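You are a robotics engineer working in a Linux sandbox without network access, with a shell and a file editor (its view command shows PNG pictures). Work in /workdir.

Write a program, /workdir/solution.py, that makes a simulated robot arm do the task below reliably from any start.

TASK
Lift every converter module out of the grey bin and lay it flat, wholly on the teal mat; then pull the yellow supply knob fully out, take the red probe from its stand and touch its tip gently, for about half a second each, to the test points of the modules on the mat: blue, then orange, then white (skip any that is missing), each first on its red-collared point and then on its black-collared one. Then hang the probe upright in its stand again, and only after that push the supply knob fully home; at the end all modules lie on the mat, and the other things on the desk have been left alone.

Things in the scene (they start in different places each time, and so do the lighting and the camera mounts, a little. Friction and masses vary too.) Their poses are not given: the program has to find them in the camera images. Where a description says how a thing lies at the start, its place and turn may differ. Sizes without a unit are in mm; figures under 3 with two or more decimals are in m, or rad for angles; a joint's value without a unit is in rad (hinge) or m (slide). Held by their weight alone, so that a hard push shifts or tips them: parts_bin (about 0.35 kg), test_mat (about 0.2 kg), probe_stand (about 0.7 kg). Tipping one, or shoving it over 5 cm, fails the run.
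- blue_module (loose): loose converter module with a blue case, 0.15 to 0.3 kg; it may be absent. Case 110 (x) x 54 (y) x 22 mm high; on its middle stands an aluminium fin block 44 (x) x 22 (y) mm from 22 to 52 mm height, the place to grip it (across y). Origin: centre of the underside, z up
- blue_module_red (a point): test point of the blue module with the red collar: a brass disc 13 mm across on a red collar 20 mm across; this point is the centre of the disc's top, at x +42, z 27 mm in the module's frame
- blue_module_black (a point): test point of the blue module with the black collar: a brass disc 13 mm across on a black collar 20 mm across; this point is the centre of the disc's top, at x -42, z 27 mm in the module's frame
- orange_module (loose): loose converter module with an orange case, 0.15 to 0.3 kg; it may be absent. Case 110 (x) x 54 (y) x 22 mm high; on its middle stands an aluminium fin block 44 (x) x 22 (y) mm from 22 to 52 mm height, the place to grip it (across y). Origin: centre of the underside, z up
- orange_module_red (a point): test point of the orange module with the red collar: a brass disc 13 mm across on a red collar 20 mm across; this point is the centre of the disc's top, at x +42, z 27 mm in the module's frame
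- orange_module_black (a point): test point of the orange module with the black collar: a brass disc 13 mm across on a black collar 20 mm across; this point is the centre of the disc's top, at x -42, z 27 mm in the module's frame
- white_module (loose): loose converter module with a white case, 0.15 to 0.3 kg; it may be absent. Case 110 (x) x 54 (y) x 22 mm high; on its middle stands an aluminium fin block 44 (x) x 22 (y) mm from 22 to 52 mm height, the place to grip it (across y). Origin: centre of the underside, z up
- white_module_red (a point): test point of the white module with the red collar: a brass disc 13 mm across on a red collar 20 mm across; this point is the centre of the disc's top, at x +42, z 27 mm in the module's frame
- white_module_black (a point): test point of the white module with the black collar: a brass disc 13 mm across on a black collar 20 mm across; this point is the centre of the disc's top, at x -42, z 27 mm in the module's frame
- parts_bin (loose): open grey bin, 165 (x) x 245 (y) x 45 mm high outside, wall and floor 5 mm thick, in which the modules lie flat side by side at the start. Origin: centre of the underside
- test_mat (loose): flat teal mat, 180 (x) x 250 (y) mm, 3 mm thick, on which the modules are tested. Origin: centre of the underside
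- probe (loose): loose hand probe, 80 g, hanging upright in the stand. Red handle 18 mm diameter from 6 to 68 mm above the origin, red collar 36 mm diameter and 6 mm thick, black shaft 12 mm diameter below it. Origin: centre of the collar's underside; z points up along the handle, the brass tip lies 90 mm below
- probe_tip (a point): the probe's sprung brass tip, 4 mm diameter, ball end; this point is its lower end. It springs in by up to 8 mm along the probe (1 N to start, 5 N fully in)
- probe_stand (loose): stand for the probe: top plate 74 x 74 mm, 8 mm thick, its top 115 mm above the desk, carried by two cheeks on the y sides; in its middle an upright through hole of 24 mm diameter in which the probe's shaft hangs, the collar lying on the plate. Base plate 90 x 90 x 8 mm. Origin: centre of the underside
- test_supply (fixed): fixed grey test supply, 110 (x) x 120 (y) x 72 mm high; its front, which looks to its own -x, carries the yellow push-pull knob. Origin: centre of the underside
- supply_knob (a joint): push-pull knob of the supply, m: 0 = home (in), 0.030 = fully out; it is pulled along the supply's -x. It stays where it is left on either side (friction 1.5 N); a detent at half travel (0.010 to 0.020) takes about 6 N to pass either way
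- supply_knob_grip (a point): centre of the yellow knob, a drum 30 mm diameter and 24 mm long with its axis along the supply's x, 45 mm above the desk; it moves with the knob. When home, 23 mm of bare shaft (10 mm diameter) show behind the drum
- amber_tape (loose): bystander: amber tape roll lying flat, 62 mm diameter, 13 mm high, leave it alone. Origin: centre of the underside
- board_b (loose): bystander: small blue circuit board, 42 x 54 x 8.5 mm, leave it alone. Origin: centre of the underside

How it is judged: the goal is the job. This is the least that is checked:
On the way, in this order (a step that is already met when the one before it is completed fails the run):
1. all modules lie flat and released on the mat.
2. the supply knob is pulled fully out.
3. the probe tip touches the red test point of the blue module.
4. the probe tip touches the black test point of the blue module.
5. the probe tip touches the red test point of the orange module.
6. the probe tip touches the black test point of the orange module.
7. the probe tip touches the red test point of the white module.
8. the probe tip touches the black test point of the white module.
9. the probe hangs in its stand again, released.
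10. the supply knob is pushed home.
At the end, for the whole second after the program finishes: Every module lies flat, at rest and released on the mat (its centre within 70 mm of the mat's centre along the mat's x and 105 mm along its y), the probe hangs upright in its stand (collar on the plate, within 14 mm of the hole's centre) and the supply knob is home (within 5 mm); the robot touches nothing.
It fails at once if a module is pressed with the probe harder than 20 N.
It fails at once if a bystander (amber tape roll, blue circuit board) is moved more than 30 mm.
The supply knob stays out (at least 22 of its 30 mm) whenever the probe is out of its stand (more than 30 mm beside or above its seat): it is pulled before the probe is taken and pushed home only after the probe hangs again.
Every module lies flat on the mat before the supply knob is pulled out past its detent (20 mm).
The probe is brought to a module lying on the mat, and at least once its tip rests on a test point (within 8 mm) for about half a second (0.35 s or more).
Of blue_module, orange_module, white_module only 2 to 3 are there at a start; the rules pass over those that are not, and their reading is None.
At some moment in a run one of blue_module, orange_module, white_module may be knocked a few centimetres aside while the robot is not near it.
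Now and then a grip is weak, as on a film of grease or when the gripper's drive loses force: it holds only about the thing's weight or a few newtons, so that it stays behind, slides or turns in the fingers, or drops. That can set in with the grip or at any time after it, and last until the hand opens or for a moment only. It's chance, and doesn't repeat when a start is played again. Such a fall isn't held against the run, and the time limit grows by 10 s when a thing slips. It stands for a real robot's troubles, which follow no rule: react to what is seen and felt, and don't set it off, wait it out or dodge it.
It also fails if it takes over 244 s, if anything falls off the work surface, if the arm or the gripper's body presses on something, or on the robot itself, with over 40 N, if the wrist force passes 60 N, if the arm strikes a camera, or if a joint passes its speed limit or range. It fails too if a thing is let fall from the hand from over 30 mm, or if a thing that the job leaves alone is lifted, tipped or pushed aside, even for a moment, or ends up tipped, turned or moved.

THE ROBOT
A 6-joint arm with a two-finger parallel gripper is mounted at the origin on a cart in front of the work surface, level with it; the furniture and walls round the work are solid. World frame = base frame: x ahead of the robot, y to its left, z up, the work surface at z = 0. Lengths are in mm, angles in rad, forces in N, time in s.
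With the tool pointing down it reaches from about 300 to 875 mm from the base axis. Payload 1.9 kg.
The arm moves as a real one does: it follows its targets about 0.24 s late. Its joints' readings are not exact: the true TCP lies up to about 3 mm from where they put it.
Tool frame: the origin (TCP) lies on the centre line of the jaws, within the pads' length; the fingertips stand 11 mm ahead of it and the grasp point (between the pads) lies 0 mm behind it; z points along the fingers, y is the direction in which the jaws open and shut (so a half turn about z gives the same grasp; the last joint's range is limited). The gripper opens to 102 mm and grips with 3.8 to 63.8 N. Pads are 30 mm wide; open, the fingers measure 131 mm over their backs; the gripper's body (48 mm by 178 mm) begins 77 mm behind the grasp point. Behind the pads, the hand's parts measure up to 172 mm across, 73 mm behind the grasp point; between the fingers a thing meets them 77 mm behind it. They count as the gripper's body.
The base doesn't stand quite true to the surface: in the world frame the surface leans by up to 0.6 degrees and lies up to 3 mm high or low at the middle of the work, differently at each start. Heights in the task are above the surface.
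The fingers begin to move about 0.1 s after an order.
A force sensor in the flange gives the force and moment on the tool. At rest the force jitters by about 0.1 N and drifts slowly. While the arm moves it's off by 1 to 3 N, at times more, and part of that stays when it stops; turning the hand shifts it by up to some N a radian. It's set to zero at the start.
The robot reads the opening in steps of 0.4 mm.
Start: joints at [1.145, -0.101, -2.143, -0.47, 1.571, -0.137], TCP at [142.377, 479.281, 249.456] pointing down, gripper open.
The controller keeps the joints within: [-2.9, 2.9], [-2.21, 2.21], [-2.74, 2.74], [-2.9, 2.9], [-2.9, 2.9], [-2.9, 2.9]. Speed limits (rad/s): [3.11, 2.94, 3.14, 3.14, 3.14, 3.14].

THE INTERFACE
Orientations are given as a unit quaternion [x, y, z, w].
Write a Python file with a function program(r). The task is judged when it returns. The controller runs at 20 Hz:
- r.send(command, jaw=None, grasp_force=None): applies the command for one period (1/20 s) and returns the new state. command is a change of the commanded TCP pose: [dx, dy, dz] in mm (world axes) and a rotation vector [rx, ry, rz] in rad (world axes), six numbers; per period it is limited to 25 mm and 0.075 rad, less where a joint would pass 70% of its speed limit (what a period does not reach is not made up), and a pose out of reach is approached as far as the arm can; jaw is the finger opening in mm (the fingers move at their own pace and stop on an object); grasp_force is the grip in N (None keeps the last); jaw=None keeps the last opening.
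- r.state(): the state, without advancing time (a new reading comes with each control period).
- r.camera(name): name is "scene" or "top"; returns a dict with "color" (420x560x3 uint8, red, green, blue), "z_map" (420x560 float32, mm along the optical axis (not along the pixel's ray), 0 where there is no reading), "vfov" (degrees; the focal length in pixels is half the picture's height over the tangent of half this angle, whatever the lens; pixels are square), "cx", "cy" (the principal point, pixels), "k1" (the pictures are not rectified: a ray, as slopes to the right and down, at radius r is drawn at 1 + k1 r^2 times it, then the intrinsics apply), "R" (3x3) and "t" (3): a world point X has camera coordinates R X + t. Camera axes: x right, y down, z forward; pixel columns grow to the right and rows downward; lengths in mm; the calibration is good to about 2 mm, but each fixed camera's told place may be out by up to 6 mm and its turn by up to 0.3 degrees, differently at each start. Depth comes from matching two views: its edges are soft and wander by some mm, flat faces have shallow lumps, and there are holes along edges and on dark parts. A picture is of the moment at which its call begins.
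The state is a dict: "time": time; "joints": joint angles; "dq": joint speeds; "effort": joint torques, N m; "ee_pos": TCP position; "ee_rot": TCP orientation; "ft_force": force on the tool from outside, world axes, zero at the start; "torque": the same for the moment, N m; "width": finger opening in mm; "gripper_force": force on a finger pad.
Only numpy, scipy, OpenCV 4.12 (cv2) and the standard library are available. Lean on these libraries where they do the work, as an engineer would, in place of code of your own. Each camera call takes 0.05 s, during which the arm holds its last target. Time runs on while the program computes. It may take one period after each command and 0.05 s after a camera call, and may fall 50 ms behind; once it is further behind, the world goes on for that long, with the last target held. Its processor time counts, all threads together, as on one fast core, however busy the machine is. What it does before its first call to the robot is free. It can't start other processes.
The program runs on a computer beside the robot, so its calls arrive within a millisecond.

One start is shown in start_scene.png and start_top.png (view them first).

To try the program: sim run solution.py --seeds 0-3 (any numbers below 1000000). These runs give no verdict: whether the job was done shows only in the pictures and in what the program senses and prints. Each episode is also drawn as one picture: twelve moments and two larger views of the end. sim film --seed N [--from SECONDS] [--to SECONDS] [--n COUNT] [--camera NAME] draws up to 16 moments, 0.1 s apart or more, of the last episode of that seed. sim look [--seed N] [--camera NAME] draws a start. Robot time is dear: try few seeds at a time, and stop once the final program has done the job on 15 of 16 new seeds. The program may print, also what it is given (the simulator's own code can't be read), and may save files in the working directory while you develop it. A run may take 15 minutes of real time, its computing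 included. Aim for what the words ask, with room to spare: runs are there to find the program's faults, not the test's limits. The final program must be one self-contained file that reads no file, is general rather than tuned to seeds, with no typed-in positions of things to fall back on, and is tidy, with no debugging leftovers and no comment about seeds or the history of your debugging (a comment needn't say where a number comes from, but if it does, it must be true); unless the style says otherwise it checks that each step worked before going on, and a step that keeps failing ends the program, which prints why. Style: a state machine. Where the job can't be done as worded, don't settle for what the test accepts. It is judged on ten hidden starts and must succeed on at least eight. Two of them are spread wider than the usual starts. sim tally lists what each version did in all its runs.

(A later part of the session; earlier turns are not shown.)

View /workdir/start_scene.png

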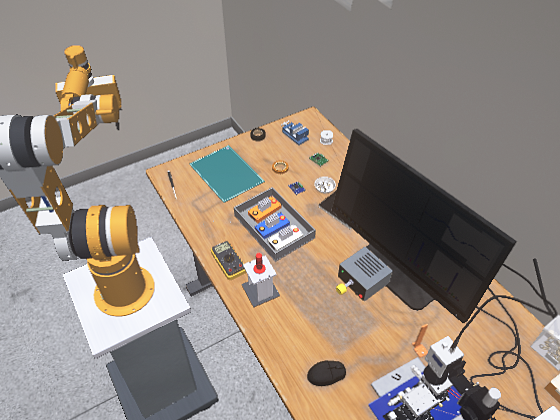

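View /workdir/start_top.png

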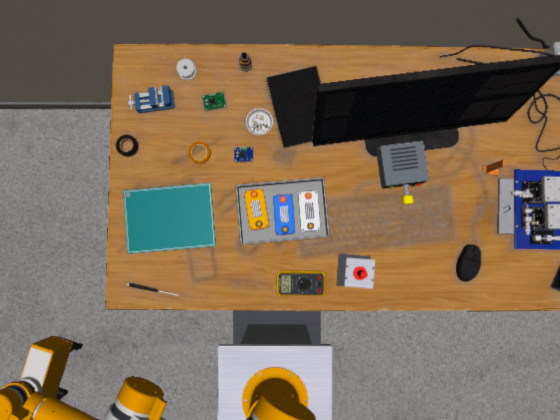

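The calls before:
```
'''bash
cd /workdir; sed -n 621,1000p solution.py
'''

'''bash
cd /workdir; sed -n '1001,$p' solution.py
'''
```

```text
    core = morph(mask, cv2.MORPH_ERODE, 3)
    for rough in rough_cases(view, mask):
        points = view.points[core]
        local = np.abs(to_local(rough, points))
        inside = np.all(local[:, :2] < CASE_HALF, axis=1) & ((local[:, 1] > 15) | (local[:, 0] > 30))
        if inside.sum() < 30:
            continue
        plane = fit_plane(points[inside], (50, 12, 6))
        origin = view.camera.onto_level(rough[:3, 3], plane @ [*rough[:2, 3], 1])
        top = frame(origin, rough[:3, 0], [-plane[0], -plane[1], 1])
        if tilt(top) < np.radians(13) and origin[2] - view.level(origin) < CASE_TOP + 10:
            top = frame(view.at_height(origin, CASE_TOP + MAT_TOP), rough[:3, 0])
        case_colour = np.median(view.colour[core][inside], axis=0)
        ends = [find_test_point(view, top @ shift(x, 0, POINT_TOP - CASE_TOP), case_colour)
                for x in (POINT_X, -POINT_X)]
        (black, black_score, _), (red, red_score, _) = sorted(ends, key=lambda end: end[2])
        matched = min(red_score, black_score) > 0.35 and red_score + black_score > 1.05
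        if matched and abs(np.linalg.norm(red - black) - 2 * POINT_X) < 8:
            return frame((red + black) / 2, red - black, top[:3, 2]) @ shift(z=-POINT_TOP)
    return None


def find_stand(view):
    """The pose of the centre of the stand's top face, or None."""
    raised = view.between(STAND_TOP - 12, STAND_TOP + 12) & view.in_reach & (view.blue > 90)
    for blob in blobs(morph(raised, cv2.MORPH_OPEN, 3), 250):
        shade = np.median(view.blue[blob])
        plate = morph(blob, cv2.MORPH_DILATE, 9) & (np.abs(view.blue - shade) < 0.25 * shade)
        plate = blobs(morph(plate & ~view.between(-20, 40), cv2.MORPH_OPEN, 3), 1)[0]
        pose, size = view.rectangle(plate, STAND_TOP)
        if np.all(np.abs(size - 2 * STAND_HALF) < 10):
            return shift(z=STAND_TOP) @ pose
    return None


def find_cheek_axis(view, stand):
    """The direction from one of the stand's cheeks to the other, or None if a side view leaves it open."""
    x, y, z = np.abs(to_local(stand, view.points.reshape(-1, 3))).T
    beneath = (z > 25) & (z < 90) & (np.maximum(x, y) < STAND_HALF + 10)
    on_x, on_y = np.sum(beneath & (x > 24) & (y < 20)), np.sum(beneath & (y > 24) & (x < 20))
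    if max(on_x, on_y) < 2 * min(on_x, on_y) + 20:
        return None
    return stand[:3, int(on_y > on_x)]


def find_hanging_probe(view, stand):
    """The probe's origin if it hangs upright in the stand, else None."""
    step, half, search = 0.5, 45.0, 16.0
    collar = stand[:3, 3] + COLLAR_TOP * UP
    _, points = view.patch(shift(*collar), (half + search, half + search), step)
    seen = (view.camera.sample(redness(view.colour), points) > 0.35).astype(np.float32)
    end = view.camera.onto_level(stand[:3, 3] + HANDLE_TOP * UP, collar[2]) - collar
    offsets = grid(span(half, step), span(half, step))
    along = np.clip(offsets @ end[:2] / (end @ end + 1e-6), 0, 1)
    drawn = (np.linalg.norm(offsets, axis=-1) < COLLAR_RADIUS) | (
        np.linalg.norm(offsets - along[..., None] * end[:2], axis=-1) < HANDLE_RADIUS)
    scores = cv2.matchTemplate(seen, drawn.astype(np.float32), cv2.TM_CCOEFF_NORMED)
    row, column = np.array(peak(scores)) + len(drawn) // 2
    return points[row, column] - COLLAR_TOP * UP if scores.max() > 0.75 else None


def find_knob(view, near=None):
    """The centre of the yellow drum, or None."""
    yellow = (view.green > 0.66 * view.red) & (view.green < 1.2 * view.red) & (view.blue < 0.3 * view.green)
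    yellow &= view.green > 60
    for core in blobs(yellow & view.between(40, 68) & view.in_reach, 25):
        drum = morph(core, cv2.MORPH_DILATE, 7) & yellow
        pose, size = view.rectangle(drum, KNOB_HEIGHT)
        centre = view.pixel_points(drum, KNOB_HEIGHT).mean(axis=0)
        if size[0] > 15 and size[1] < 42 and (near is None or np.linalg.norm(centre - near) < 50):
            return centre
    return None


def find_pull_direction(view, knob):
    """The direction in which the supply's front looks, or None."""
    raised = morph(view.between(SUPPLY_TOP - 8, SUPPLY_TOP + 8), cv2.MORPH_OPEN, 5)
    for blob in blobs(raised, 1000):
        shade = np.median(view.colour[blob], axis=0)
        alike = np.abs(view.colour - shade).max(axis=-1) < 0.25 * shade.max()
        top = morph(morph(blob, cv2.MORPH_DILATE, 7) & alike, cv2.MORPH_CLOSE, 5)
        top = morph(top, cv2.MORPH_OPEN, 7)
        pose, size = view.rectangle(top, SUPPLY_TOP)
        offset = to_local(pose, knob)[:2]
        if 70 < np.linalg.norm(offset) < 140 and size[0] > 90:
            axis = np.argmax(np.abs(offset))
            return unit(pose[:3, axis] * np.sign(offset[axis]) + unit([*(knob - pose[:3, 3])[:2], 0]))
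    return None


def find_held_probe(camera, colour, tool, hold):
    """The probe's pose in the tool frame: hold, slid along the pads and turned about the jaws' axis."""
    sight = unit(to_local(tool @ hold, camera.pose[:3, 3]) * [1, 1, 0])
    side = np.cross(UP, sight)
    rim = np.array([sight * np.cos(angle) + side * np.sin(angle) for angle in np.linspace(-1.6, 1.6, 9)])
    shaft = np.outer(np.linspace(-68, -32, 7), UP)
    cues = ((redness(colour), rim * (COLLAR_RADIUS - 2) + 3 * UP, rim * (COLLAR_RADIUS + 3)),
            (blackness(colour), np.vstack([shaft + sign * (SHAFT_RADIUS - 2) * side for sign in (1, -1)]),
             np.vstack([shaft + sign * (SHAFT_RADIUS + 2) * side for sign in (1, -1)])))

    def contrast(image, inside, outside, holds):
        poses = tool @ holds
        means = [camera.sample(image, np.swapaxes(poses[:, :3, :3] @ part.T + poses[:, :3, 3:], 1, 2)).mean(axis=1)
                 for part in (inside, outside)]
        return means[0] - means[1]

    def best_of(angles, sideways, slides):
        tries = grid(angles, sideways, slides).reshape(-1, 3)
        turns, slips = np.tile(np.eye(4), (2, len(tries), 1, 1))
        turns[:, :3, :3] = Rotation.from_euler("y", tries[:, :1]).as_matrix()
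        slips[:, :3, 3] = np.outer(tries[:, 1], np.cross(hold[:3, 2], [0, 1, 0])) - np.outer(tries[:, 2], hold[:3, 2])
        holds = turns @ slips @ hold
        scores = sum(contrast(*cue, holds) for cue in cues) - 0.003 * tries[:, 1] ** 2
        best = np.argmax(scores)
        return tries[best], holds[best], scores[best]

    (angle, sideways, slide), _, _ = best_of(span(0.7, 0.035), span(9, 3), np.arange(-9, 60, 3.0))
    _, hold, score = best_of(angle + span(0.06, 0.006), sideways + span(3, 0.75), slide + span(4, 1))
    return hold if score > 0.75 else None


def find_lying_probe(view):
    """The pose of the probe if it has fallen and is in plain sight, else None."""
    red = (redness(view.colour) > 0.63) & view.between(-5, 140) & view.in_reach
    red = morph(morph(red, cv2.MORPH_CLOSE, 3), cv2.MORPH_OPEN, 3)
    step, angles = 2.0, np.radians(np.arange(0, 360, 5))
    for blob in blobs(red, 60):
        ridge = morph(blob, cv2.MORPH_ERODE, 3)
        middle = view.pixel_points(blob, np.percentile(view.height[ridge], 60) - HANDLE_RADIUS / 2).mean(axis=0)
        _, points = view.patch(shift(*middle), (124, 124), step)
        seen = np.dstack([view.camera.sample(image, points) for image in (blob, blackness(view.colour))])

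        def template(angle):
            """Red handle and collar, black shaft; centred on the handle, which points along angle."""
            x, y = (grid(span(112, step), span(112, step)) @ turn("z", angle)[:2, :2]).transpose(2, 0, 1)
            x, y = x + HANDLE_MIDDLE, np.abs(y)
            handle = (x > 0) & (x < HANDLE_TOP) & (y < np.where(x < COLLAR_TOP, COLLAR_RADIUS, HANDLE_RADIUS))
            shaft = (x < 0) & (x > -70)
            return np.dstack([handle, 0.5 * shaft * ((y < SHAFT_RADIUS) - 0.5 * (y < 2 * SHAFT_RADIUS))]).astype(np.float32)

        scores = np.array([cv2.matchTemplate(seen, drawn, cv2.TM_CCORR) / np.sum(drawn ** 2)
                           for drawn in map(template, angles)])
        best, row, column = peak(scores)
        if scores.max() < 0.45:
            continue
        margin = (len(seen) - scores.shape[1]) // 2
        centre, along = points[row + margin, column + margin], heading(angles[best])
        offsets = np.arange(-22.0, 23, 4)
        tops = view.camera.sample(view.height, (centre + np.outer(offsets, along))[None])[0]
        slope, top = stats.siegelslopes(tops, offsets)
        centre = view.at_height(centre, max(top - HANDLE_RADIUS / 2, HANDLE_RADIUS + 3))
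        return frame(centre, UP, along + np.clip(slope, -0.8, 0.8) * UP) @ shift(z=-HANDLE_MIDDLE)
    return None


# ---------------------------------------------------------------- the job

@dataclass
class Grip:
    """A way to hold a module: the tool's pose in the module's frame and the width held."""
    tool: np.ndarray
    width: float

    @property
    def opening(self):
        return self.width + 13


MODULE_GRIPS = [Grip(shift(z=41) @ turn("y", lean) @ DOWN, FIN_WIDTH) for lean in (0, 0.25, -0.25)] + [
    Grip(shift(z=45) @ turn("z", np.pi / 2) @ DOWN, FIN_LENGTH)]
TEST_POINTS = [[POINT_X, 0, POINT_TOP], [-POINT_X, 0, POINT_TOP]]  # red, black
SLOTS = {2: (-38.0, 38.0), 3: (-66.0, 0.0, 66.0)}  # along the mat's y, by the number of modules
TOP_HOLD = np.linalg.inv(shift(z=COLLAR_TOP + 5 + FINGERTIP) @ DOWN)  # the probe in the tool frame
PROBE_TIP = [0, 0, -PROBE_LENGTH]
PROBE_OPENING, KNOB_OPENING = 40.0, 39.0
MODULE_FORCE, PROBE_FORCE, KNOB_FORCE = 35.0, 30.0, 20.0
# How far things reach below the TCP; the probe's figure lets it slide to the end of its handle.
BARE_REACH, MODULE_REACH, PROBE_REACH = 30.0, 45.0, 165.0


def overlaps(place, module, gap=3.0):
    """Whether a module laid at place would come within gap of this one."""
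    body = to_local(place, to_world(module, sheet(CASE_HALF, 10)))
    return np.all(np.abs(body[:, :2]) < CASE_HALF + gap, axis=1).any()


class Job:
    """Each state is a method that acts and returns the next state, or None when all is done."""

    def __init__(self, robot):
        self.top, self.scene = Camera(robot, "top"), Camera(robot, "scene")
        self.arm = Arm(robot)
        self.tries = Counter()
        self.view = None        # the latest picture from above
        self.desk_map = None    # the pixels that do not look down past the desk's edge
        self.fixtures = None    # points on the tall things other than the stand
        self.blind_spots = []   # lookouts from which something has just been missed
        self.dropped = False    # whether something has slipped out of the hand since the last action began
        self.mat = self.stand = self.cheek_axis = None
        self.modules = {}       # colour -> pose
        self.tested = set()
        self.last_test = None   # until confirmed: the module's colour and pose, and whether it felt right
        self.knob = self.knob_home = self.pull = None
        self.knob_stop = 0.0    # the travel of the end stop that the knob was last felt to reach
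        self.probe = None       # its origin while it hangs in the stand
        self.hold = None        # its pose in the tool frame while it is held
        self.regrip = False     # whether that hold is unfit for testing

    def run(self):
        state = self.survey
        while state:
            state = state()

    # ---- helpers

    @property
    def untested(self):
        return [colour for colour in COLOURS if colour in self.modules and colour not in self.tested]

    def note(self, text):
        print(f"{self.arm.state['time']:6.1f} s  {text}")

    def count(self, step, most):
        self.tries[step] += 1
        if self.tries[step] > most:
            raise JobFailed(f"'{step}' has been tried {most} times and still has not worked")
        self.note(step)

    def attempt(self, step, most=6):
        """Begin an action."""
        self.count(step, most)
        self.blind_spots, self.dropped = [], False

    def see(self, frames):
        self.view = View(self.top, self.top.shoot(frames), self.view.desk)

    def glance(self, skip=None):
        """The poses of those modules that can be seen without moving the arm away."""
        self.see(3)
        seen = [find_module(self.view, colour) for colour in self.modules if colour != skip]
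        return [module for module in seen if module is not None]

    def seen_points(self, lowest):
        """Points of the latest picture above this height, leaving out the robot."""
        arm, points = self.arm, self.view.points[::2, ::2].astype(float)
        raised = self.view.between(lowest, 900)[::2, ::2] & np.isfinite(points[..., 2])
        robot = np.zeros_like(raised)
        robot[raised] = np.minimum(hand_distances(arm.pose, arm.width, points[raised]),
                                   link_distances(arm.pose, arm.state["joints"], points[raised])) < 30
        points = points[raised & ~morph(robot, cv2.MORPH_DILATE, 9)]
        radius = np.hypot(*points[:, :2].T)
        return points[(radius > 250) & (radius < REACH + 100)]

    def obstacles(self):
        """Points on everything that is taller than the modules."""
        half = np.array([STAND_HALF, STAND_HALF])
        parts = [sheet(half, 7) + z * UP for z in (0, -PLATE_THICKNESS)]
        if self.cheek_axis is not None:
            half[np.argmin(np.abs(self.cheek_axis @ self.stand[:3, :2]))] = CHEEK_HALF
        walls = sheet(half, 7)
        walls = walls[np.any(np.abs(walls[:, :2]) > half - 1, axis=1)]
        parts += [walls + z * UP for z in np.arange(-STAND_TOP, -PLATE_THICKNESS, 8)]
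        if self.probe is not None:
            parts += [circle(HANDLE_RADIUS + 3, 12) + z * UP for z in np.linspace(COLLAR_TOP, HANDLE_TOP, 8)]
            parts += [circle(COLLAR_RADIUS + 3, 16) + COLLAR_TOP * UP]
        return np.vstack([self.fixtures, to_world(self.stand, np.vstack(parts))])

    def safe_level(self, start, goal, reach):
        """The TCP's z at which the hand, and what reaches below it, clears all between two poses."""
        points = self.obstacles()
        gaps = cdist(points[:, :2], line(start, goal, np.linspace(0, 1, 20))[:, :2]).min(axis=1)
        low_things = self.view.level(goal[:3, 3]) + FIN_TOP + 5
        return 15 + max(points[gaps < 75, 2].max(initial=low_things) + reach,
                        points[gaps < 115, 2].max(initial=low_things) - BODY_FRONT)

    def cross(self, goal, reach=BARE_REACH):
        """Rise if need be and go over to the goal, or to a safe level above it."""
        start, obstacles = self.arm.target, self.obstacles()
        levels = self.safe_level(start, goal, reach) + np.array([0, 40, 80, 120])
        routes = ([at_height(pose, max(level, pose[2, 3])) for pose in (start, goal)] for level in levels)

        def room(route):
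            if np.isinf(joint_travel(*route)):
                return -np.inf
            return clearance(way(*route, np.linspace(0, 1, 9)), self.arm.width, obstacles)

        for pose in first_clear(routes, room, 8, 1, "cross the desk"):
            self.arm.move(pose, 440 if reach == BARE_REACH else 340)

    def travel(self, goal, reach=BARE_REACH):
        self.cross(goal, reach)
        self.arm.move(goal)

    def nearest(self, poses):
        """The tool poses that are within reach, the quickest to get to first."""
        costs = [joint_travel(self.arm.target, pose) for pose in poses]
        return [poses[index] for index in np.argsort(costs) if np.isfinite(costs[index])]

    def pointing_down(self, place, twist, reach):
        """The pose at a safe level over a place, with the last joint at about this twist."""
        azimuth = np.arctan2(place[1], place[0]) - np.arcsin(WRIST_OFFSET / np.hypot(*place[:2]))
        pose = frame(place, heading(azimuth - twist)) @ DOWN
        return at_height(pose, self.safe_level(pose, pose, reach) + 10)

    def lies_on_mat(self, module, margin):
        corners = to_local(self.mat, to_world(module, outline(CASE_HALF)))
        return np.all(np.abs(corners[:, :2]) < MAT_HALF - margin) and np.abs(corners[:, 2] - MAT_TOP).max() < 5

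    def knob_travel(self):
        return (self.knob - self.knob_home) @ self.pull

    def knob_is_at(self, travel):
        """Whether the knob was felt to reach this end stop and is seen there."""
        seen = self.knob_travel() > KNOB_TRAVEL - 7 if travel else self.knob_travel() < 2.5
        return seen and self.knob_stop == travel

    def let_go(self, opening, retreat):
        self.arm.set_jaws(opening)
        self.arm.move(self.arm.target @ shift(z=-retreat), 200)
        return self.look

    # ---- states: getting to know the scene

    def survey(self):
        """Find everything, for now with the cameras' told poses."""
        self.attempt("survey the desk", 3)
        picture = self.top.shoot(8)
        view = self.view = View(self.top, picture)
        self.mat, self.stand, self.knob = find_mat(view), find_stand(view), find_knob(view)
        self.modules = {colour: pose for colour in COLOURS if (pose := find_module(view, colour)) is not None}
        self.pull = None if self.knob is None else find_pull_direction(view, self.knob)
        missing = [name for name, found in (("mat", self.mat), ("stand", self.stand), ("supply", self.pull))
                   if found is None] + ["modules"] * (len(self.modules) < 2)
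        if missing:
            self.note("not found: " + ", ".join(missing))
            return self.survey
        self.probe = self.stand[:3, 3]
        self.desk_map = ~morph(view.between(-2000, -150), cv2.MORPH_CLOSE, 7)
        tall = self.seen_points(FIN_TOP + 12)
        gaps = cdist(tall[:, :2], [self.stand[:2, 3], self.knob[:2]])
        self.fixtures = tall[(gaps[:, 0] > 80) & (gaps[:, 1] > 26)]
        return partial(self.calibrate, picture, self.scene.shoot(3))

    def calibrate(self, top_picture, scene_picture):
        """Correct the top camera's pose by showing it the hand where the work will be done."""
        self.attempt("calibrate the cameras", 3)
        bin_middle = np.mean([module[:3, 3] for module in self.modules.values()], axis=0)
        seen, true = [], []
        for place in sorted([self.mat[:3, 3], bin_middle, self.stand[:3, 3]], key=lambda place: -place[1]):
            twist = (0.0, 0.4, -0.4)[self.tries["calibrate the cameras"] - 1]
            self.travel(self.pointing_down(place, twist, BARE_REACH))
            self.arm.settle(0.5)
            self.see(3)
            face = find_hand_face(self.view, self.arm.pose)
            if face is not None:
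                seen.append(face)
                true.append(to_world(self.arm.pose, [0, 0, -FACE_BEHIND]))
        if len(seen) < 2:
            return partial(self.calibrate, top_picture, scene_picture)
        corrected = corrected_pose(self.top, seen, true, np.array([0.6, 0.6, 1.2]))
        change, self.top.pose = corrected @ np.linalg.inv(self.top.pose), corrected
        self.view = View(self.top, top_picture)
        self.mat, self.stand, self.fixtures = change @ self.mat, change @ self.stand, to_world(change, self.fixtures)
        self.knob = self.knob_home = to_world(change, self.knob)
        self.modules = {colour: change @ module for colour, module in self.modules.items()}
        self.align_scene_camera(View(self.scene, scene_picture))
        self.cheek_axis = find_cheek_axis(View(self.scene, scene_picture), self.stand)
        return self.look

    def align_scene_camera(self, view):
        """Correct the scene camera's pose by the things that both cameras have found."""
        knob = find_knob(view, self.knob)
        pairs = [(find_mat(view), self.mat), (find_stand(view), self.stand),
                 (None if knob is None else shift(*knob), shift(*self.knob))]
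        pairs = [(seen[:3, 3], true[:3, 3]) for seen, true in pairs if seen is not None and distance(seen, true) < 20]
        if pairs:
            self.scene.pose = corrected_pose(self.scene, *zip(*pairs), 1.5)

    # ---- states: looking and deciding
```

```text
    def lookout(self):
        """The nearest pose from which the arm hides nothing that matters from the top camera."""
        watched = [to_world(module, sheet(CASE_HALF + 15, 45)) for module in self.modules.values()]
        if self.dropped:
            watched += [[*self.arm.last_held_at[:2], 0] + sheet([170, 170], 55)]
        places = [radius * heading(angle) for radius in (390, 460, 530) for angle in np.arange(-1.3, 1.4, 0.1)]
        places = [place for place in places if all(np.hypot(*(place[:2] - spot)) > 220 for spot in self.blind_spots)]
        places.sort(key=lambda place: np.hypot(*(place[:2] - self.arm.target[:2, 3])))
        if self.hold is None:
            watched += [to_world(self.mat, sheet(MAT_HALF, 45)), to_world(self.stand, sheet([STAND_HALF + 10] * 2, 45)),
                        self.knob_home, self.knob_home + (KNOB_TRAVEL + 12) * self.pull]
            twist = np.clip(self.arm.state["joints"][5], -1.6, 1.6)
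            options = (self.pointing_down(place, twist, BARE_REACH) for place in places)
        else:
            poses = [self.pointing_down(place, 0, PROBE_REACH) for place in places if self.well_over_desk(place)]
            poses.sort(key=lambda pose: pose[2, 3] > 275)
            options = (shown for pose in poses for shown in self.showing_probe(pose[:3, 3], self.hold)[:1])
        sight = np.vstack([self.top.onto_level(np.vstack(watched), z) for z in range(170, 700, 30)])
        return first_clear((pose for pose in options if pose[2, 3] < 350), lambda pose: clearance([pose], 40, sight),
                           12, -100, "get out of the camera's way")

    def well_over_desk(self, place):
        return np.all(self.top.sample(self.desk_map, (place + circle(150, 8))[None]) > 0.5)

    def shows_probe(self, pose, hold):
        """Whether the scene camera sees the probe past the fingers, and how it is turned in them."""
        sight = unit((self.scene.pose[:3, 3] - pose[:3, 3]) * [1, 1, 0])
        return tilt(pose) < 0.5 and 0.55 < abs(pose[:3, 1] @ sight) < 0.82 and (pose @ hold)[:3, 2] @ sight < 0.2

    def showing_probe(self, place, hold):
        """The downward poses at a place that show the probe, nearest first."""
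        sight = self.scene.pose[:3, 3] - place
        angles = np.arctan2(sight[1], sight[0]) + np.radians([50, 130, 230, 310])
        poses = [frame(place, heading(angle)) @ DOWN for angle in angles]
        return self.nearest([pose for pose in poses if self.shows_probe(pose, hold)])

    def look(self):
        """See how things stand, and so whether the last action worked."""
        self.probe_lost()
        self.travel(self.lookout(), BARE_REACH if self.hold is None else PROBE_REACH)
        self.arm.settle(4.0 if self.hold is None else 1.5)
        if self.hold is not None:
            if self.probe_lost():
                return self.look
            self.check_hold()
        self.see(4)
        mat = find_mat(self.view)
        if mat is not None and distance(mat, self.mat) > 5:
            self.mat = mat
        for colour in COLOURS:
            module = find_module(self.view, colour)
            if module is not None:
                self.modules[colour] = module
            elif colour in self.modules:
                return partial(self.look_from_afar, f"the {colour} module")
        if self.hold is None:
            stand, knob = find_stand(self.view), find_knob(self.view, self.knob_home)
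            if stand is None or knob is None:
                return partial(self.look_from_afar, "the stand and the knob")
            self.stand, self.knob, self.probe = stand, knob, find_hanging_probe(self.view, stand)
        self.confirm_test()
        return self.decide

    def look_from_afar(self, missing):
        """Something was not seen: look again from a place well away from the present one."""
        self.count(f"look again for {missing}", 4)
        self.blind_spots.append(self.arm.target[:2, 3])
        return self.look

    def probe_lost(self):
        if self.hold is not None and self.arm.width < HANDLE_RADIUS:
            self.note("the probe has slipped out of the fingers")
            self.hold, self.last_test, self.dropped = None, None, True
        return self.hold is None

    def check_hold(self):
        """Take over the probe's measured pose in the hand if it has clearly turned or slid down."""
        hold = find_held_probe(self.scene, self.scene.shoot(2)[0], self.arm.pose, self.hold)
        if hold is not None:
            turned = np.linalg.norm(rotation_between(self.hold, hold))
            if turned > np.radians(2.7) or to_local(self.hold, hold[:3, 3])[2] < -5:
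                self.note("the probe has slid or turned in the fingers")
                self.regrip = True
            if self.regrip:
                self.hold = hold
        if self.arm.state["gripper_force"] < PROBE_FORCE / 2:
            self.note("the grip on the probe is weak")
            self.regrip = True

    def confirm_test(self):
        """Count the last test only if it felt right and both the module and the probe have stayed put."""
        if self.last_test is None:
            return
        (colour, module, felt_right), self.last_test = self.last_test, None
        moved = to_world(module, TEST_POINTS) - to_world(self.modules[colour], TEST_POINTS)
        if np.linalg.norm(moved, axis=1).max() > 3:
            self.note(f"the {colour} module has moved")
        elif felt_right and not self.regrip:
            self.tested.add(colour)
        else:
            self.regrip = True

    def decide(self):
        """Choose the next action. Modules are only moved with the probe hung up and the supply off."""
        margin = 1.0 if self.knob_stop else 4.0
        astray = [colour for colour, module in self.modules.items() if not self.lies_on_mat(module, margin)]
        testable = self.untested and not set(astray) & set(self.untested)
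        if self.hold is not None:
            return self.test_module if testable and not self.regrip else self.hang_probe
        if self.probe is None:
            return self.retrieve_probe
        if testable and self.knob_is_at(KNOB_TRAVEL):
            return self.take_probe
        if self.untested and not astray:
            return partial(self.slide_knob, KNOB_TRAVEL)
        if not self.knob_is_at(0.0):
            return partial(self.slide_knob, 0.0)
        if astray:
            return partial(self.pick_module, *self.next_move(astray))
        self.note("done")
        return None

    # ---- states: the modules

    def next_move(self, astray):
        """The module to move next and its place on the mat, so that few are carried over others."""
        slots = [self.mat @ shift(0, y, MAT_TOP) for y in SLOTS[len(self.modules)]]
        gaps = [self.mat @ shift(0, y, MAT_TOP) for y in sorted(span(84, 6), key=abs)]

        def free(places, colour):
            others = [module for name, module in self.modules.items() if name != colour]
            return [place for place in places if not any(overlaps(place, other, 7) for other in others)]

        def on_top_then_nearest(colour):
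            return tilt(self.modules[colour]) < 0.1, distance(self.modules[colour], self.mat)

        colour, *waiting = sorted(astray, key=on_top_then_nearest)
        if waiting:
            places = sorted(slots, key=lambda slot: -distance(slot, self.modules[waiting[0]]))
        else:
            places = sorted(slots, key=lambda slot: distance(slot, self.modules[colour])) + gaps
        if places := free(places, colour):
            return colour, places[0]
        for colour, module in self.modules.items():
            if min(distance(module, slot) for slot in slots) > 5 and (places := free(slots, colour)):
                return colour, places[0]
        raise JobFailed("there is no free place on the mat")

    def pick_module(self, colour, slot):
        """Grip the module by its fin block."""
        self.attempt(f"move the {colour} module to the mat")
        module, obstacles = self.modules[colour], self.obstacles()

        def plans():
            for grip in MODULE_GRIPS:
                turns = (grip.tool, HALF_TURN @ grip.tool)
                yield from sorted(((grip, module @ a, slot @ b) for a, b in product(turns, turns)),
                                  key=lambda option: joint_travel(self.arm.target, *option[1:]))

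        def room(option):
            return clearance([shift(z=z) @ pose for pose in option[1:] for z in (0, 50)], option[0].opening, obstacles)

        grip, pick, place = first_clear(plans(), room, 10, 3, f"move the {colour} module")
        self.arm.start_jaws(grip.opening)
        self.travel(pick @ shift(z=-31))
        self.arm.settle(1.5)
        if self.arm.feel(pick[:3, 2], [(31, 32)], 6):
            self.note("the fingers met something on the way down")
        elif any(overlaps(slot, other) for other in self.glance(colour)):
            self.note("another module has come to lie in its place on the mat")
        elif abs(self.arm.set_jaws(0, MODULE_FORCE) - grip.width) > 3:
            self.note("the fingers did not close on the fin block")
        else:
            return partial(self.place_module, grip, place, pick)
        return self.let_go(grip.opening, 35)

    def place_module(self, grip, place, back=None):
        """Carry the module over and lower it until it lands; take it back if it lands on something."""
        def held():
            return self.arm.width > grip.width - 8

        self.arm.move(shift(z=60) @ self.arm.target, 250)
        if held():
            self.cross(place, MODULE_REACH)
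        if held():
            self.arm.move(shift(z=FIN_TOP + 10) @ place, 250)
            self.arm.settle(2.0)
            landed = self.arm.feel(-UP, [(FIN_TOP + 2, 42), (20, 14)], 5)
            if held() and not landed:
                raise JobFailed("the module does not meet the mat where it should")
            if held() and back is not None and self.arm.pose[2, 3] - place[2, 3] > CASE_TOP - 6:
                self.note("the module has landed too high and goes back")
                return partial(self.place_module, grip, back)
        if not held():
            self.note("the module has slipped out of the fingers")
            self.dropped = True
        return self.let_go(grip.opening, 35)

    # ---- states: the knob

    def slide_knob(self, goal):
        """Grip the drum, leaning the hand away from whatever is near, and slide it to its stop."""
        self.attempt("pull the knob out" if goal else "push the knob home")
        direction, stroke = self.pull * (1 if goal else -1), abs(goal - self.knob_travel())
        drum, obstacles = frame(self.knob_home + self.pull * self.knob_travel(), self.pull), self.obstacles()
        obstacles = obstacles[np.hypot(*to_local(drum, obstacles)[:, :2].T) < 330]
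        stances = sorted(product((0, -4, -8, -12), np.radians([0, 8, 16, 24]), np.radians([0, 15, -15, 30, -30])),
                         key=lambda stance: -stance[0] / 30 + stance[1] + abs(stance[2]))
        grips = (drum @ shift(x=x, z=2) @ turn("x", roll) @ turn("y", -lean) @ DOWN for x, lean, roll in stances)
        grips = (min((grip, grip @ HALF_TURN), key=partial(joint_travel, self.arm.target)) for grip in grips)

        def room(pose):
            ends = (pose, shift(*direction * stroke) @ pose)
            return clearance([end @ shift(z=-z) for z in (0, 45, 90) for end in ends], KNOB_OPENING, obstacles)

        grip = first_clear(grips, room, 8, 1, "grip the knob")
        self.arm.start_jaws(KNOB_OPENING)
        self.travel(grip @ shift(z=-90))
        self.arm.move(grip @ shift(z=-30), 200)
        self.arm.settle(1.0)
        if self.arm.feel(grip[:3, 2], [(30, 30)], 6):
            self.note("the fingers met something on the way to the knob")
        elif goal and not all(self.lies_on_mat(module, 2.5) for module in self.glance()):
            self.note("a module is no longer wholly on the mat")
        else:
            rest = self.arm.rest_force()
            width = self.arm.set_jaws(0, KNOB_FORCE, lambda: self.arm.yielded(rest, direction))
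            if abs(width - KNOB_DIAMETER) < 4:
                self.knob_stop = goal if self.slide_to_stop(direction, stroke, rest) else None
            else:
                self.note("the fingers did not close on the knob")
        return self.let_go(KNOB_OPENING, 90)

    def slide_to_stop(self, direction, stroke, rest):
        """Slide through the detent; True if the end stop is felt near the end of the stroke."""
        start, at_stop = self.arm.target[:3, 3], False
        while (ordered := (self.arm.target[:3, 3] - start) @ direction) < stroke + 8:
            speed = 20 if ordered < stroke - 5 else 7
            self.arm.send(shift(*direction * speed * PERIOD) @ self.arm.yielded(rest, direction))
            gone, resistance = (self.arm.pose[:3, 3] - start) @ direction, (rest - self.arm.force) @ direction
            at_stop = gone > stroke - 7 and resistance > 9
            if at_stop or resistance > 24 or self.arm.width < KNOB_DIAMETER / 2:
                break
        self.arm.brake()
        if not at_stop:
            self.note("the knob's end stop was not felt")
        return at_stop

    # ---- states: the probe

    def take_probe(self):
        """Grip the handle from above, just over the collar, and draw the probe out of the stand."""
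        self.attempt("take the probe")
        grip = first_clear(self.showing_probe(self.probe + TOP_HOLD[2, 3] * UP, TOP_HOLD),
                           lambda pose: clearance([pose], PROBE_OPENING, self.fixtures), 15, 3, "take the probe")
        self.arm.start_jaws(PROBE_OPENING)
        self.travel(grip @ shift(z=-65))
        self.arm.settle(1.5)
        if self.arm.feel(-UP, [(16, 32), (40, 70), (9, 25)], 6):
            self.note("the fingers met something on the way to the probe")
            return self.let_go(PROBE_OPENING, 65)
        self.arm.settle(0.7)
        if abs(self.arm.set_jaws(0, PROBE_FORCE) - 2 * HANDLE_RADIUS) > 3:
            self.note("the fingers did not close on the probe")
            return self.let_go(PROBE_OPENING, 65)
        self.hold, self.probe, self.regrip = TOP_HOLD, None, False
        self.arm.move(at_height(grip, self.safe_level(grip, grip, PROBE_REACH)), 180)
        return self.look

    def test_module(self):
        """Touch the red and then the black point of the next module."""
        colour = self.untested[0]
        self.attempt(f"test the {colour} module")
        module, obstacles = self.modules[colour], self.obstacles()
        red, black = to_world(module, TEST_POINTS)
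        to_black, tip = shift(*black - red), to_world(self.hold, PROBE_TIP)
        options = self.nearest([frame(red, along) @ DOWN @ shift(*-tip) for along in circle(1, 24)])
        on_red = first_clear(options, lambda pose: clearance([pose, to_black @ pose], 2 * HANDLE_RADIUS, obstacles),
                             15, 3, "test a module")
        hover = FIN_TOP - POINT_TOP + 10
        self.cross(on_red, PROBE_REACH)
        self.arm.move(shift(z=hover + 40) @ on_red)
        self.arm.settle(3.0)
        good = not self.probe_lost() and self.touch(on_red, [(40, 45), (hover - 6, 32)])
        if good:
            self.arm.move(shift(z=hover) @ on_red, 200)
            self.arm.move(shift(z=hover) @ to_black @ on_red, 250)
            self.arm.settle(2.0)
            good = not self.probe_lost() and self.touch(to_black @ on_red, [(hover - 6, 32)])
        if self.hold is not None:
            self.last_test = colour, module, good
        return self.look

    def touch(self, on_point, approach):
        """Rest the sprung tip on the point below; True if it was felt at the disc's height."""
        if self.arm.feel(-UP, approach, 3.5):
            self.note("the tip met something above the test point")
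            return False
        rest = self.arm.rest_force()
        felt = self.arm.feel(-UP, [(18, 10)], 2.2)
        self.arm.wait(0.5)
        press = (self.arm.recent_force(8) - rest)[2]
        contact = self.arm.pose[2, 3] - on_point[2, 3] + (press - SPRING_START) / SPRING_RATE
        if not felt or press < SPRING_START or abs(contact) > 5:
            self.note("the tip did not rest at the test point's height")
            return False
        self.note(f"touched with {press:.1f} N, {contact:+.1f} mm from the expected height")
        return True

    def seats(self, hold):
        """Tool poses that hold the probe upright in the stand, those that show it first.

        None points the hand outwards, which would bring the wrist down towards the desk and the base.
        """
        hole = self.stand[:3, 3]
        seats = [frame(hole, along) @ np.linalg.inv(hold) for along in circle(1, 24)]
        seats = self.nearest([seat for seat in seats if seat[:3, 2] @ unit(hole * [1, 1, 0]) < 0.2])
        return sorted(seats, key=lambda seat: not self.shows_probe(seat, hold))

    def room_at_seat(self, seat):
        return clearance([seat, seat @ shift(z=-70), shift(z=190) @ seat], PROBE_OPENING, self.fixtures)

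    def hang_probe(self, missed=None):
        """Lower the probe, upright, into the hole until its collar meets the plate."""
        self.attempt("hang the probe in its stand")
        seats = self.seats(self.hold)
        if missed is not None:
            seats.sort(key=lambda seat: np.linalg.norm(rotation_between(seat, missed)) < 0.4)
        seat = first_clear(seats, self.room_at_seat, 25, 5, "hang the probe")
        upright = seat @ self.hold
        self.cross(seat, PROBE_REACH)
        self.arm.settle(1.5)
        if self.probe_lost():
            return self.look
        if self.shows_probe(seat, self.hold):
            self.check_hold()
        seat = upright @ np.linalg.inv(self.hold)
        self.arm.move(at_height(seat, self.arm.target[2, 3]))
        self.arm.move(shift(z=PROBE_LENGTH + 12) @ seat, 200)
        self.arm.settle(1.5)
        self.arm.feel(-UP, [(42, 28), (PROBE_LENGTH - 40, 65), (24, 16)], 4)
        if self.probe_lost():
            return self.let_go(PROBE_OPENING, 70)
        if self.arm.pose[2, 3] - seat[2, 3] > 25:
            self.note("the probe did not go into the hole")
            self.arm.move(shift(z=PROBE_LENGTH + 25) @ seat, 100)
            return partial(self.hang_probe, seat)
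        self.hold, self.probe = None, upright[:3, 3]
        return self.let_go(PROBE_OPENING, 70)

    def retrieve_probe(self):
        """Pick the fallen probe up by its handle, leaning the hand so that it can hang it upright."""
        self.see(8)
        probe = find_lying_probe(self.view)
        if probe is None:
            return partial(self.look_from_afar, "the probe")
        self.attempt("pick the fallen probe up", 4)
        handle = to_world(probe, [0, 0, HANDLE_MIDDLE])
        clutter = self.seen_points(max(10, handle[2] - self.view.level(handle) - 12))
        local = to_local(probe, clutter)
        own = (np.hypot(*local[:, :2].T) < HANDLE_RADIUS + 11) & (np.abs(local[:, 2]) < PROBE_LENGTH + 8)
        own |= np.linalg.norm(local, axis=1) < COLLAR_RADIUS + 11
        desk = probe[:3, 3] + sheet([450, 450], 30)
        desk[:, 2] = self.view.level(desk)
        clutter = np.vstack([clutter[~own], self.obstacles(), desk[np.hypot(*desk[:, :2].T) > 250] - 10 * UP])

        def grips():
            for lean, place in product(np.radians([40, 30, 20, 10, 0]), (42, 54, 30, 64)):
                pose = probe @ shift(z=place) @ turn("y", -np.pi / 2 - lean)
                lowest = to_world(pose, outline([PAD_HALF, 0], FINGERTIP))
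                pose = shift(z=max(0, np.max(self.view.level(lowest) + MAT_TOP + 2 - lowest[:, 2]))) @ pose
                yield from self.nearest([pose, pose @ HALF_TURN])

        def room(pose):
            lifted = at_height(pose, self.safe_level(pose, pose, PROBE_REACH) + 10)
            free = clearance([pose, pose @ shift(z=-45), lifted], PROBE_OPENING - 8, clutter)
            seats = self.seats(np.linalg.inv(pose) @ probe) if free > 0 else []
            return free if any(self.room_at_seat(seat) > 15 for seat in seats) else -np.inf

        grip = first_clear(grips(), room, 8, 1, "pick the fallen probe up")
        self.arm.start_jaws(PROBE_OPENING - 8)
        self.travel(grip @ shift(z=-45), MODULE_REACH + 40)
        self.arm.settle(1.0)
        self.arm.feel(grip[:3, 2], [(45, 25)], 6)
        if abs(self.arm.set_jaws(0, PROBE_FORCE) - 2 * HANDLE_RADIUS) > 3:
            self.note("the fingers did not close on the probe")
            return self.let_go(PROBE_OPENING - 8, 45)
        self.hold, self.regrip = np.linalg.inv(self.arm.pose) @ probe, True
        self.hold[1, 3] = 0
        self.arm.move(shift(z=60) @ self.arm.target, 100)
        return self.look


def program(r):
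    try:
        Job(r).run()
    except JobFailed as failure:
        print(f"Stopped: {failure}.")
```

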